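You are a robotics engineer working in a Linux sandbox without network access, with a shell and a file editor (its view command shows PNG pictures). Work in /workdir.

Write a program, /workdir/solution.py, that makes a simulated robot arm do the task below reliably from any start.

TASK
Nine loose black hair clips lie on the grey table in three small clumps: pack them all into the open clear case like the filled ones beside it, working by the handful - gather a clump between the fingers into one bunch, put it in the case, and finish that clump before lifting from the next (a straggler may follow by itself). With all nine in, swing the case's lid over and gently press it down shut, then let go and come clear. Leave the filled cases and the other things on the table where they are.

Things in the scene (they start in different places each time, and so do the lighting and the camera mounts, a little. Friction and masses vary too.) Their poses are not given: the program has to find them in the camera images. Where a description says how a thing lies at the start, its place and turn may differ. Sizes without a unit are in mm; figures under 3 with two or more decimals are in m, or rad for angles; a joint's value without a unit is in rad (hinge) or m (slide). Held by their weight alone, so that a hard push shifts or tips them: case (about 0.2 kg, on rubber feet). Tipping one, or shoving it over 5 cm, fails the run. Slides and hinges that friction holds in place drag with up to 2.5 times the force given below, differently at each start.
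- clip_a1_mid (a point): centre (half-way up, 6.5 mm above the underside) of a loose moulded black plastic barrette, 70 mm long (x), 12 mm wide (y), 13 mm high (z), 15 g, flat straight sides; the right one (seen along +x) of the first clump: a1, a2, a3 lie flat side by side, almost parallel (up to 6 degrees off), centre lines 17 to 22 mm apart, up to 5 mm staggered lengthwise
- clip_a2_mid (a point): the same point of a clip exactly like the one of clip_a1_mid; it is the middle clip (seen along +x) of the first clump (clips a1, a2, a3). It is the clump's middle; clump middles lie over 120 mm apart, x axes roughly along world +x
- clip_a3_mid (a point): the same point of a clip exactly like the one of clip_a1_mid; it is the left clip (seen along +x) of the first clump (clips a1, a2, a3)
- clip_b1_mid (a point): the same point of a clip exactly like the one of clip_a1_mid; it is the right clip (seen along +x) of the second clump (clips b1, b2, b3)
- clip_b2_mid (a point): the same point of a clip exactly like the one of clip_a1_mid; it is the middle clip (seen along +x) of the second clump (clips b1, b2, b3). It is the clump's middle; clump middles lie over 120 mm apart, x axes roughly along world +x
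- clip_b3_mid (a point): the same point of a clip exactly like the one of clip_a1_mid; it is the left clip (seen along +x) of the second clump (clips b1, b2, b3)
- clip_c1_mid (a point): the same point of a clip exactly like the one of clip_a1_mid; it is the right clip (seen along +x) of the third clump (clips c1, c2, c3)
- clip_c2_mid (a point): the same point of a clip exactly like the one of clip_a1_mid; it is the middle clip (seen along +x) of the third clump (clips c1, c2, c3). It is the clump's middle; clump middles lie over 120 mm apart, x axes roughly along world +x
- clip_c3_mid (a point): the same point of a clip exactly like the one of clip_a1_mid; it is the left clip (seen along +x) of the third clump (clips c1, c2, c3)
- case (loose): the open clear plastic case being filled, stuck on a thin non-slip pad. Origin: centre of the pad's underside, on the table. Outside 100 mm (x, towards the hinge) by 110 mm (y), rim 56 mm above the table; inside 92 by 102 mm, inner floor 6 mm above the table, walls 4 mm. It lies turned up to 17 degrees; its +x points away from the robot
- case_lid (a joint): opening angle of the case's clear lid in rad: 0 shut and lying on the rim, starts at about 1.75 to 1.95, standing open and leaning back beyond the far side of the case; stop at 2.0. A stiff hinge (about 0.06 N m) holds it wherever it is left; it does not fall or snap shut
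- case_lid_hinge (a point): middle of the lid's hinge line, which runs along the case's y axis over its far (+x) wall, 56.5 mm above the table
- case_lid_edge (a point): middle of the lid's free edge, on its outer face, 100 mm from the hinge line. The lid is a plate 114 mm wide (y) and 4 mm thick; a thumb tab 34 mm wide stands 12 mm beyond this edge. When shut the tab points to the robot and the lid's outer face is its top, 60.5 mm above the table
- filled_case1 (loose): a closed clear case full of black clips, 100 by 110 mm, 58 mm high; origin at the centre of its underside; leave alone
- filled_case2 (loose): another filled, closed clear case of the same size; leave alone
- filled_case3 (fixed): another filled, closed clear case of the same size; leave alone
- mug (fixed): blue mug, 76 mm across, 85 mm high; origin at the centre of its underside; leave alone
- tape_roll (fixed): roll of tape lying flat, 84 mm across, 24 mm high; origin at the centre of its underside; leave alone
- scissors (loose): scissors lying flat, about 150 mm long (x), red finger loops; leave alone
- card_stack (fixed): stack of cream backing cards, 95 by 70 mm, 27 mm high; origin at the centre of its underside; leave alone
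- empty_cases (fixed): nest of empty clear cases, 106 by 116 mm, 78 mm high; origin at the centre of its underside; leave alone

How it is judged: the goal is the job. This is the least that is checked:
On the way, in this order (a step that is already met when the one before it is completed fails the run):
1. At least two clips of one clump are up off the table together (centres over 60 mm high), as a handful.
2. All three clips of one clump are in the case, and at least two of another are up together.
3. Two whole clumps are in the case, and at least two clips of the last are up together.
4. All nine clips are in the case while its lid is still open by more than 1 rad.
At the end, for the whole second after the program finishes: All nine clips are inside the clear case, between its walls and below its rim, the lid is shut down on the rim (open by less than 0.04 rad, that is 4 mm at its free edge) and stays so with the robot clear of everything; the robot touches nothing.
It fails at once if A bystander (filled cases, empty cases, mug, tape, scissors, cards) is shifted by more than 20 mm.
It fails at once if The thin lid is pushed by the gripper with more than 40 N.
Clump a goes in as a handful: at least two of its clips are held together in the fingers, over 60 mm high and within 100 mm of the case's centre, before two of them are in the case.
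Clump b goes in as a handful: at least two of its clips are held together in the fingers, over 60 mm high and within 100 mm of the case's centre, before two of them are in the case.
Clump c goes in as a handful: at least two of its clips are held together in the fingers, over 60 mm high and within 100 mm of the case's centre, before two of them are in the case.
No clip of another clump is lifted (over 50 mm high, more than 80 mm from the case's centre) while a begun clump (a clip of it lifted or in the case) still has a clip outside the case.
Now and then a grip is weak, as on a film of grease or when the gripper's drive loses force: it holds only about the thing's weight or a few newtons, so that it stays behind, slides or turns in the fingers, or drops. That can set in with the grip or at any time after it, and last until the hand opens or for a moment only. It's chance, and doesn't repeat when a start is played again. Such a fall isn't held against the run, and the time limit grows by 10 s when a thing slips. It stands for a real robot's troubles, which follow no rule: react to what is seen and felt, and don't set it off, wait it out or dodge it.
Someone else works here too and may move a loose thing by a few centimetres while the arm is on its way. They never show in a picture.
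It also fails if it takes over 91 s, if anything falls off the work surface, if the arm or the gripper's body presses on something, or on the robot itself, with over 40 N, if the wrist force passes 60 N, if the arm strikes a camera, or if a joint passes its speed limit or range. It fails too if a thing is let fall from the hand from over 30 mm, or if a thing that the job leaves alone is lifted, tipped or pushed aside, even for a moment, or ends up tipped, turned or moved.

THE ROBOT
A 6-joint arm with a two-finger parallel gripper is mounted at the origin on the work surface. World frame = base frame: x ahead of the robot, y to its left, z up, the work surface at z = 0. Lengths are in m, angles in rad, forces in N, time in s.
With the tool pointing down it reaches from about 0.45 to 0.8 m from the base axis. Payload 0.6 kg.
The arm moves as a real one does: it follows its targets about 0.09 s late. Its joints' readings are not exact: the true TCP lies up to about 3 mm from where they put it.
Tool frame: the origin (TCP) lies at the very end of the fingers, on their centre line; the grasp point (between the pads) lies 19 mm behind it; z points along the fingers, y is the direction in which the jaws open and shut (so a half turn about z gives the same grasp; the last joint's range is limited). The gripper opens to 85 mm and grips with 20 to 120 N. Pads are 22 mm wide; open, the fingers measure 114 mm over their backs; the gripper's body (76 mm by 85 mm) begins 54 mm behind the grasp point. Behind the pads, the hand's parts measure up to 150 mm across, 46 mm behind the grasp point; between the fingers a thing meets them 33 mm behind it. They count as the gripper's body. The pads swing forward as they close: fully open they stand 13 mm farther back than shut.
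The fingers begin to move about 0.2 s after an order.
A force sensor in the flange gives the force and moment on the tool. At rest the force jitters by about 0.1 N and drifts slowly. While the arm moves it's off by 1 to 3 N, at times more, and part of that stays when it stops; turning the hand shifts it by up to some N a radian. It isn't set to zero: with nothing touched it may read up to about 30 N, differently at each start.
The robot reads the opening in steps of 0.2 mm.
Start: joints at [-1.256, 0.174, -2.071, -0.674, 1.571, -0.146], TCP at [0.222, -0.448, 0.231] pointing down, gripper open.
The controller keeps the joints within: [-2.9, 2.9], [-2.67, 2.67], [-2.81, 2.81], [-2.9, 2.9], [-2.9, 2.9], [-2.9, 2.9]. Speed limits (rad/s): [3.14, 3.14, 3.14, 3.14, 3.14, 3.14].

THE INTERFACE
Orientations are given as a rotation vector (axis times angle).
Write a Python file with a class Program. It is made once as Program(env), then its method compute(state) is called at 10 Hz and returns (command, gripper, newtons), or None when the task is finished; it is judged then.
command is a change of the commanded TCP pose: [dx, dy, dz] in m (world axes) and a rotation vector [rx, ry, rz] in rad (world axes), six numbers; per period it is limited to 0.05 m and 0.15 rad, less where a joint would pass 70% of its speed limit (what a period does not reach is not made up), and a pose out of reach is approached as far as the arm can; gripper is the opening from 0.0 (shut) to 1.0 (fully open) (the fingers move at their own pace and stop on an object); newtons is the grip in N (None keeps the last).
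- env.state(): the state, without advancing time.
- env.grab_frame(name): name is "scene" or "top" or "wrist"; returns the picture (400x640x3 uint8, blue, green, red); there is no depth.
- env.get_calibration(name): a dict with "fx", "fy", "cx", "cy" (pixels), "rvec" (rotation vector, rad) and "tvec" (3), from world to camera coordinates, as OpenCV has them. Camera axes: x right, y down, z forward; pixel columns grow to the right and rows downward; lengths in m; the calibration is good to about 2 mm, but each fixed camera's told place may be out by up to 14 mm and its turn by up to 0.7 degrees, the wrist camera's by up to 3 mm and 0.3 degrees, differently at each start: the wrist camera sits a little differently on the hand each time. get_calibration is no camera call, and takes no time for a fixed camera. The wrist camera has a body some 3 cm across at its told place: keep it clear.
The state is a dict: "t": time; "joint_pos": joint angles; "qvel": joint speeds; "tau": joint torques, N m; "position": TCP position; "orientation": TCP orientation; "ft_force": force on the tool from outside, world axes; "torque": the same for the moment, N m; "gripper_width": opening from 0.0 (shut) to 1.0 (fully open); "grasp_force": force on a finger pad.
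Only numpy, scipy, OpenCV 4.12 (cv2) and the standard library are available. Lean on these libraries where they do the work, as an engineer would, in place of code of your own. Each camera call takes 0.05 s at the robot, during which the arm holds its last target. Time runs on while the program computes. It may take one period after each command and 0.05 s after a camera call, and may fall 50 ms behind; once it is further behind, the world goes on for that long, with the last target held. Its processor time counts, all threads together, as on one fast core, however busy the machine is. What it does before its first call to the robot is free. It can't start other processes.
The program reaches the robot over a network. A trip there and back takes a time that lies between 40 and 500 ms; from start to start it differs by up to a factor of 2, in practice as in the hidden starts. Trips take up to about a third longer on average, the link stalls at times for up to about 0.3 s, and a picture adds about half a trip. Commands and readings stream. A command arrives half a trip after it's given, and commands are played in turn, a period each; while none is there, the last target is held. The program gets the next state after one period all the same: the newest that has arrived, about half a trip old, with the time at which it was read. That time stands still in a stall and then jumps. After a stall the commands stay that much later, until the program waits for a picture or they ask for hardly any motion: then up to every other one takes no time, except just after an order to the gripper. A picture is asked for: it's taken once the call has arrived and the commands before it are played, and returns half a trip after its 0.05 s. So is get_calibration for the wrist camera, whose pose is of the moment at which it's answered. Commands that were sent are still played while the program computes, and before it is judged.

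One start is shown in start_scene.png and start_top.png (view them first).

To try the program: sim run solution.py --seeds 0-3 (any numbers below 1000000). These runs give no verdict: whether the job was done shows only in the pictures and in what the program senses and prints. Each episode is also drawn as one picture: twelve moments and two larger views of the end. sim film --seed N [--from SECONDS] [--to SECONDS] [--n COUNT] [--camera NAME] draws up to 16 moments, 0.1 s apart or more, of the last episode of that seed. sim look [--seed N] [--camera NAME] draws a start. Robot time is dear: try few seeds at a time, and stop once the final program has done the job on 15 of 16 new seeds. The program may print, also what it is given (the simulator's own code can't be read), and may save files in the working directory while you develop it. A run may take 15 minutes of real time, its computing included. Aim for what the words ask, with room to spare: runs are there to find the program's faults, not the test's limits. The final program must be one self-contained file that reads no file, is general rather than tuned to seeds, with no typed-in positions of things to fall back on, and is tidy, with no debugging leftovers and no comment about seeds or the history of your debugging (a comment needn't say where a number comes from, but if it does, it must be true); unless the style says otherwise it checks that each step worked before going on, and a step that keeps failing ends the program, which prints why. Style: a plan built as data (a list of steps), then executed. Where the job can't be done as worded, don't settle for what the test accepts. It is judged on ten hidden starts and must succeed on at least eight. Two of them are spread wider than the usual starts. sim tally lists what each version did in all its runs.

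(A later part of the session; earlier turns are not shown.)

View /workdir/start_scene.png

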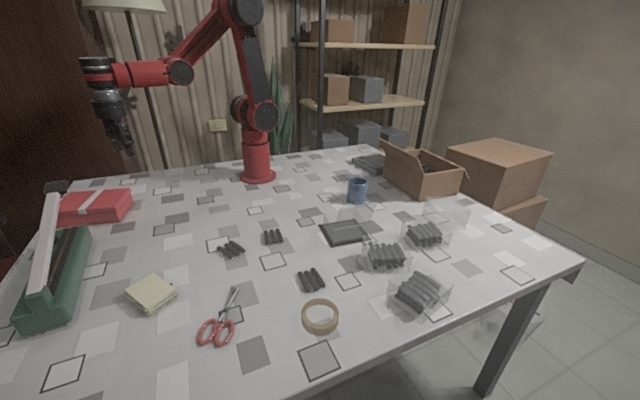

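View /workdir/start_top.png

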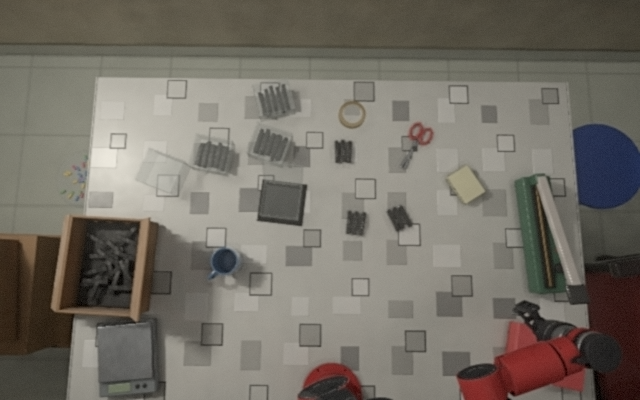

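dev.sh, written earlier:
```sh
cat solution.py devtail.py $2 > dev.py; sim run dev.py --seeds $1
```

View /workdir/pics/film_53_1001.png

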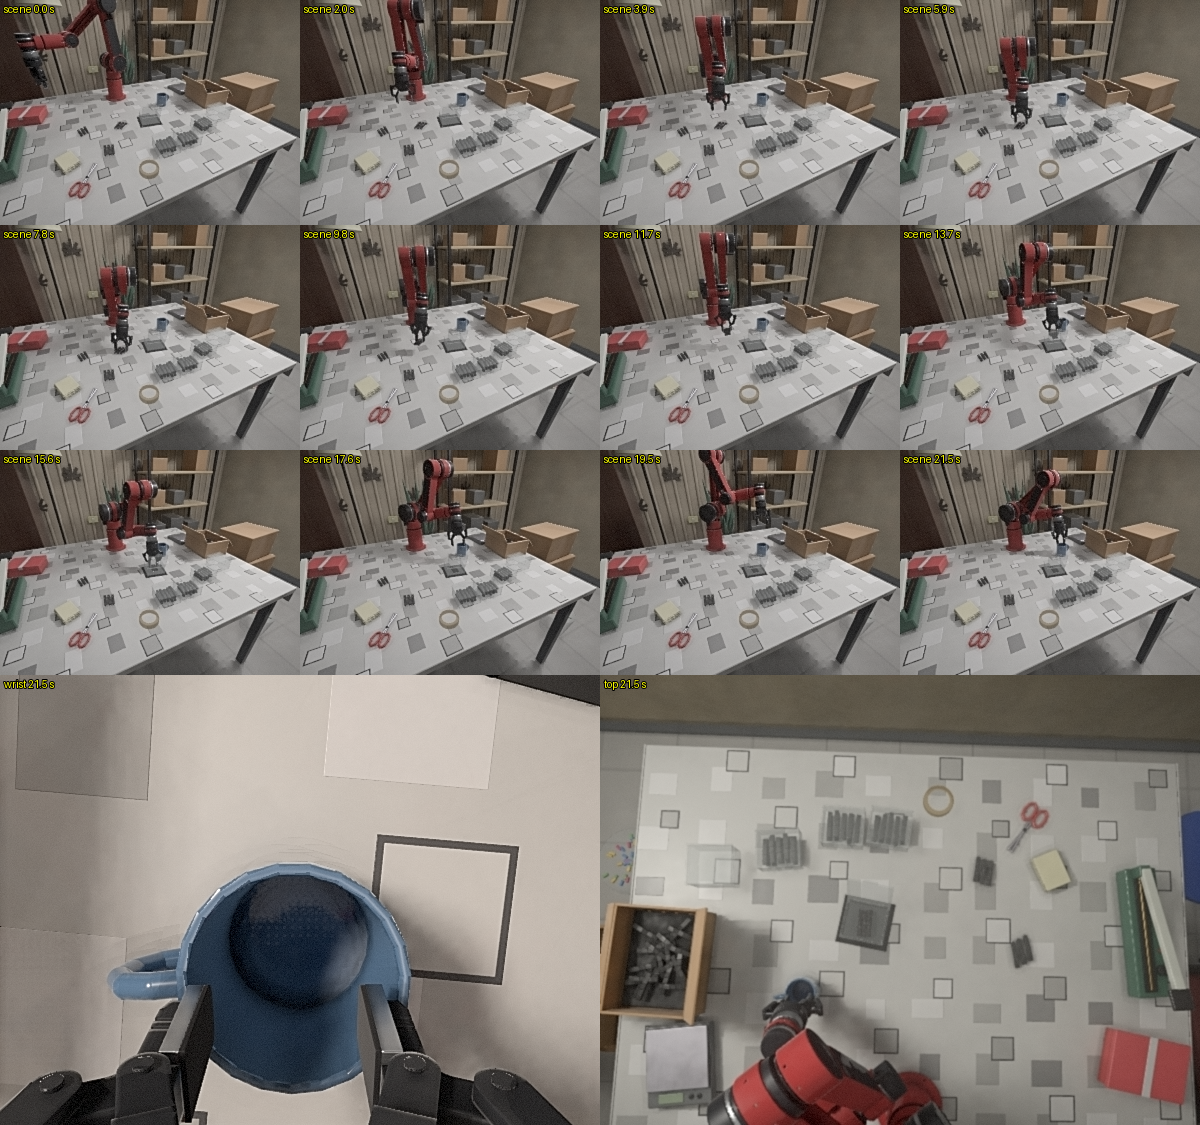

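```bash
cd /workdir && sed -n 826,935p solution.py; ls; ls d | head -30; ls d | wc -l; cat dev.sh devtail.py; cat t1.py t5.py t6.py t7.py
```

```text
        In a tight place the hand may shift along the clips, turn, open less or stand straighter.
        """
        clips = np.array(group)
        axis = common_axis(clips)
        if axis is None or np.ptp(clips[:, :2] @ rot2(axis)[:, 0]) > MAX_STAGGER:
            return None
        axis = min((axis - np.pi, axis, axis + np.pi), key=lambda a: abs(a - self.robot.pose[3] / 4))
        others = [clip_box(clip) for clip in self.clips_in_view if not any(clip is member for member in group)]
        tall = [box for box in self.tall_things() if np.linalg.norm(box.centre[:2] - clips[0, :2]) < 0.22]
        options = sorted((abs(shift) / 0.012 + abs(turn) / 0.15 + (0.014 - sum(spare)) / 0.004 + (TILT - tilt) / 0.07,
                          shift, turn, spare, tilt)
                         for shift, turn, spare, tilt in product(
                             (0, 0.005, -0.006, -0.012), (0, -0.15, 0.15),
                             product((0.007, 0.0035), repeat=2), (TILT, TILT / 2)))
        best = None
        for cost, shift, turn, spare, tilt in options:
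            if best and cost >= best[0]:
                break
            frame = np.array([*clips[:, :2].mean(0), axis + turn])
            along, across = to_local(frame, clips[:, :2]).T
            skew = wrap_axis(clips[:, 2] - frame[2])
            across = across + (shift - along) * np.tan(skew)
            half = CLIP_WIDTH / 2 / np.cos(skew) + 0.014 * abs(np.tan(skew))
            low, high = (across - half).min() - spare[0], (across + half).max() + spare[1]
            if high - low > MAX_GAP:
                continue
            middle = to_world(frame, (shift, (low + high) / 2))
            pose = np.array([*middle, -tip_height(high - low, tilt), frame[2], tilt])
            points = placed(hand_outline(high - low), pose)
            tight_tall = 0.008 - clearance(points + np.array([[[0, 0, 0]], [[0, 0, 0.04]]]), tall)
            tight_clips = 0.004 - clearance(points, others)
            if tight_tall < 0.010 and tight_clips < 0.003:
                cost += (max(tight_tall, 0) + max(tight_clips, 0)) / 0.001
                if not best or cost < best[0]:
                    best = cost, Grasp(limit_tilt(pose)[0], high - low, clips)
        return best

    @staticmethod
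    def plan_squaring(clips):
        """(clip, where to press it, shift) that brings a stray clip into line with the rest, or None."""
        clips = np.array(clips)
        axis = common_axis(clips)
        if axis is None or len(clips) < 2:
            return None
        local = clips[:, :2] @ rot2(axis)
        excess = np.maximum(abs(local - np.median(local, 0)) - (0.003, 0.02), 0)
        stray = np.linalg.norm(excess, axis=1).argmax()
        rest = np.delete(local, stray, 0) - local[stray]
        beside = rest[abs(rest[:, 1]).argmin(), 1]
        shift = np.array([rest[:, 0].mean(), beside - np.clip(beside, -0.018, 0.018)])
        if abs(beside) < 0.010 or not 0.008 < np.linalg.norm(shift) < 0.1:
            return None
        press = np.array([-np.clip(shift[0], -0.012, 0.012) if shift[1] == 0 else 0, 0])
        return clips[stray], clips[stray, :2] + rot2(axis) @ press, rot2(axis) @ shift

    def plan_freeing(self, clips):
        """The same for making room for the fingers: away from a wall, or else out of a tangle."""
        for clip in clips:
            for flat in [self.case, *self.filled]:
                local = to_local(flat, clip[:2])
                away = rot2(flat[2]) @ (local - np.clip(local, -CASE_HALF, CASE_HALF))
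                distance = np.linalg.norm(away)
                if 0.015 < distance < 0.055:
                    return clip, clip[:2], away * (0.085 / distance - 1)
        top, forward = clips[0], rot2(clips[0][2])[:, 0]
        ahead = (top[:2] - np.mean(clips, 0)[:2]) @ forward
        return top, top[:2], forward * (0.06 if ahead > 0 else -0.06)

    def drag(self, clump, clip, point, shift):
        """Slide a clip over the table under the tips of the shut fingers."""
        robot = self.robot
        outline, tall = hand_outline(0), self.tall_things()
        along, across = to_local(clip, np.array(self.clips_in_view)[:, :2]).T
        touching = across[(abs(along) < 0.045) & (abs(across) > 0.002) & (abs(across) < 0.016)]
        point = point - rot2(clip[2]) @ (0, 0.004 * np.sign(np.sign(touching).sum()))

        def room(pose):
            return clearance(placed(outline, [pose, pose + (*shift, 0, 0, 0)]), tall)

        pose = max((np.array([*point, CLIP_HEIGHT, clip[2] + turn, tilt])
                    for tilt in (0, TILT) for turn in (0, np.pi / 2, -np.pi / 2) if abs(clip[2] + turn) < 2),
                   key=lambda option: min(room(option), 0.008))
        if room(pose) < 0.002:
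            raise StepFailed("there is no room for the fingers")
        robot.gap_order = 0.0
        yield from robot.move([(*point, z, *pose[3:]) for z in (CARRY_Z, 0.032)], 0.2)
        yield from robot.settle()
        unloaded = robot.state["ft_force"]
        touched = yield from robot.feel_down(0.004, CLIP_HEIGHT + 0.001, 3.0, max_lead=0.005)
        if touched is None:
            raise StepFailed("the fingers missed the clip")
        yield from robot.move_to_height(touched - 0.0006)
        yield from robot.move([robot.pose + (*shift, 0, 0, 0)], 0.05,
                              lambda: np.linalg.norm(robot.state["ft_force"] - unloaded) > 25)
        yield from robot.wait(1)
        clump.take_spot(clip)
        clump.spots.append(clip[:2] + shift)

    def grip_changed(self):
        return self.robot.clips_held() < self.held

    def note_losses(self, clump):
        """Book the clips that have left the fingers; fail if the hand is empty."""
        if not self.grip_changed():
            return
        yield from self.robot.fingers_at_rest()
        lost = self.held - self.robot.clips_held()
        if lost > 0:
            clump.spots += [self.last_held_at] * lost
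            if (abs(to_local(self.case, self.last_held_at)) < CASE_HALF + 0.04).all():
collect.py
collect2.py
d
dev.py
dev.sh
devtail.py
drop.py
drop_x.py
ends.py
ex0.py
ex1.py
ex2.py
fk.py
looks
m.png
m0.png
m1.png
pics
rec.py
rec2.py
reg.py
show.py
solution.py
stag.py
start_scene.png
start_top.png
t0.py
t1.py
t2.py
t3.py
t4.py
t5.py
t6.py
t7.py
tl.py
e1_0.png
e1_1.png
e1_10.png
e1_11.png
e1_12.png
e1_13.png
e1_14.png
e1_2.png
e1_3.png
e1_4.png
e1_5.png
e1_6.png
e1_7.png
e1_8.png
e1_9.png
ex1.pk
run_1919.pk
run_3030.pk
run_3098.pk
run_3109.pk
run_3762.pk
run_4062.pk
run_4287.pk
run_4716.pk
run_5097.pk
run_5207.pk
run_5739.pk
run_5821.pk
run_6138.pk
run_6440.pk
45
cat solution.py devtail.py $2 > dev.py; sim run dev.py --seeds $1

import pickle,time as _t
np.set_printoptions(precision=4,suppress=True,linewidth=200)
_P=Program
class Program(_P):
    def __init__(s,env):
        s.views=[];s.log=[];s.label=''
        super().__init__(env)
        s.tag=str(abs(int(env.get_calibration('top')['tvec'][0]*1e5)));print('tag',s.tag)
        wv=s.robot.wrist_view
        def w():
            v=wv();s.views.append(dict(t=s.robot.state['t'],label=s.label,im=v.image,M=v.matrix,free=np.packbits(v.free),case=s.case,st=s.robot.state));return v
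        s.robot.wrist_view=w
        fd=s.robot.feel_down
        def f(*a,**k):
            r=yield from fd(*a,**k);(r is not None and (a[2]>4 or a[0]>0)) and print('   feel',np.round(a[:3],4),r and round(r,4),'table',round(s.robot.table_z,4));return r
        s.robot.feel_down=f
    def build_plan(s):
        def wrap(st):
            def a(*x):
                s.label=st.name;t=s.robot.state['t']
                try: yield from st.action(*x)
                finally:
                    if st.name[:3] in ('gat','put','get'):print(f"[{t:.1f}-{s.robot.state['t']:.1f}] {st.name} gap={s.robot.gap*1000:.1f} case={s.case}"+(f" grasp={s.grasp.pose} {s.grasp.gap:.3f} n={len(s.grasp.clips)}" if s.grasp and st.name[:3] in('fin','gat') else ''))
                    s.dump=True
            return st._replace(action=a)
        return [wrap(x) for x in super().build_plan()]
    def spot_clips(s,view,clump,reach):
        c=np.mean(clump.spots,0);r=super().spot_clips(view,clump,reach)
        s.views[-1].update(clips=s.clips_in_view,mine=r,centre=c,reach=reach,free2=np.packbits(view.free));return r
    def correct_survey(s,v):
        c=s.case.copy();super().correct_survey(v);print('survey err',s.case-c,'cam',s.robot.camera_origin)
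    dump=False
    def compute(s,st):
        r=super().compute(st);s.log.append((st,s.robot.pose.copy(),s.label,s.robot.table_z))
        if not hasattr(s,'fh'): s.fh=open(f'd/run_{s.tag}.pk','wb');s.nv=0
        nv=len(s.views);pickle.dump((s.log[-1],s.views[s.nv:nv]),s.fh);s.fh.flush();s.nv=nv
        return r
import solution as S,cv2,pickle,numpy as np,time
np.set_printoptions(precision=4,suppress=True,linewidth=200)
cal=pickle.load(open('looks/cal.pk','rb'));out=[]
def box(o,v,f,h,z,c):
    p=S.to_world(f,np.array([(-1,-1),(1,-1),(1,1),(-1,1)])*h);cv2.polylines(o,[np.round(v.project(np.c_[p,[z]*4])*16).astype(np.int32)],True,c,1,cv2.LINE_AA,4)
if __name__=='__main__':
  for i in range(1,49):
    im=cv2.imread(f'looks/top_{i}.png');t=time.process_time();v=S.View(im,cal[i],*S.camera_pose(cal[i]))
    s,c=S.survey_case(v);cl=S.survey_clumps(v,c);f=S.survey_filled_cases(v);sc=S.survey_scissors(v)
    f=[(a,b) for a,b in f if min(np.linalg.norm(b[:2]-x) for x in [c[:2]]+[q[1][:2] for q in cl])>.07]
    print(i,round(s,2),np.round([a for a,_ in cl],2),np.round([a for a,_ in f],2),sc,round(time.process_time()-t,2))
    o=im.copy();box(o,v,c,S.MAT_HALF,0,(0,255,0))
    for _,q in cl: box(o,v,q,.02,0,(0,0,255))
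    for a,q in f[:3]: box(o,v,q,S.CASE_HALF,.05,(255,0,0))
    if sc is not None: box(o,v,np.r_[sc,0],.01,0,(0,255,255))
    out.append(o[70:310,150:470])
  cv2.imwrite('m.png',np.vstack([np.hstack(out[6*r:6*r+6]) for r in range(8)]))
  log,shots=pickle.load(open('d/ex1.pk','rb'))
  for i,(n,im,k,st) in enumerate(shots):
    if n!='wrist':continue
    v=S.View(im,k,*S.camera_pose(k));T=S.Rotation.from_rotvec(st['orientation']).as_matrix()
    t=time.process_time();c=S.measure_case(v,np.array([.41,.22,0.]));t1=time.process_time()
    print(i,c,t1-t,S.measure_jaw_offset(v,T,st['position'],st['gripper_width']*.085))
    if i<4: print(np.array(S.measure_clips(v,np.array([.55,.03]),.06 if i==3 else .2)),time.process_time()-t1)
  P=np.array([[*l[1],*(S.Rotation.from_rotvec(l[2]).as_euler('ZYX')[:2]*[1,-1])] for l in log[44:45]+log[-1:]]);print(S.solve_arm(P),log[-1][0]['joint_pos'],S.solve_arm(np.array([S.START_POSE])))
from show import *
import glob,inspect
np.set_printoptions(precision=4,suppress=True)
src=inspect.getsource(S.measure_case).replace("    step, half = 0.0005","    dbg.append(pose-guess)\n    step, half = 0.0005").replace("    if min(support","    dbg.append(support)\n    if min(support")
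S.dbg=[];exec(src,S.__dict__)
rng=np.random.default_rng(0);n=0
for f in sorted(glob.glob('d/run_*')):
  tag=f[6:-3];log,views=load(tag)
  ref=[d['case'] for d in views if d['label'][:3]=='get']
  if not ref: continue
  for d in views[1:]:
   for k in (0,1,1):
    S.dbg.clear();r=S.measure_case(mk(d),ref[0]+k*rng.uniform(-1,1,3)*(.035,.035,.15));n+=1
    if (r is None and d['label'][:3] in('car','get')) or (r is not None and (abs(r-ref[0])>(.004,.004,.02)).any()):print(tag,round(d['t'],1),k,d['label'][:6],r if r is None else r-ref[0],S.dbg)
print(n)
from show import *
o=[];sp=S.split_blob
def sb(*a):
    r=sp(*a);sc.extend(round(x[0],2) for x in r);return r
S.split_blob=sb
for tag in (6440,5097,6846):
  V=load(tag)[1][1:]
  for i,d in enumerate(V):
    if i%5<2:continue
    v=mk(d,'free2');sc=[];c=S.measure_clips(v,d['centre'],.12);print(tag,round(d['t'],1),len(c),sc)
    im=d['im'].copy()
    if len(sys.argv)>1:
      for x in c: box(im,v,x,(.035,.006),.008,(0,255,0))
    u=v.project(np.r_[d['centre'],0]);n=(280,380,220)[i%5-2];im=cv2.getRectSubPix(im,(n,n),(float(u[0]),float(min(u[1],210))));im=cv2.resize(im,(320,320),interpolation=2);cv2.putText(im,f"{tag} {d['t']:.1f}",(3,15),0,.5,(0,0,255),1)
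    o.append(im)
sheet(o[:36],6)
from show import *
import glob
for f in sorted(glob.glob('d/run_*')):
  tag=f[6:-3];log,views=load(tag);r=[]
  for d in views:
    st=d['st']
    if st['gripper_width']<.7: continue
    tz=min(log,key=lambda l:abs(l[0]['t']-d['t']+.2))[3]
    r.append(S.measure_jaw_offset(mk(d),S.Rotation.from_rotvec(st['orientation']).as_matrix(),st['position']-[0,0,tz],st['gripper_width']*.085))
  print(tag,np.round(np.array(r[:12],float)*1e3,1))
```

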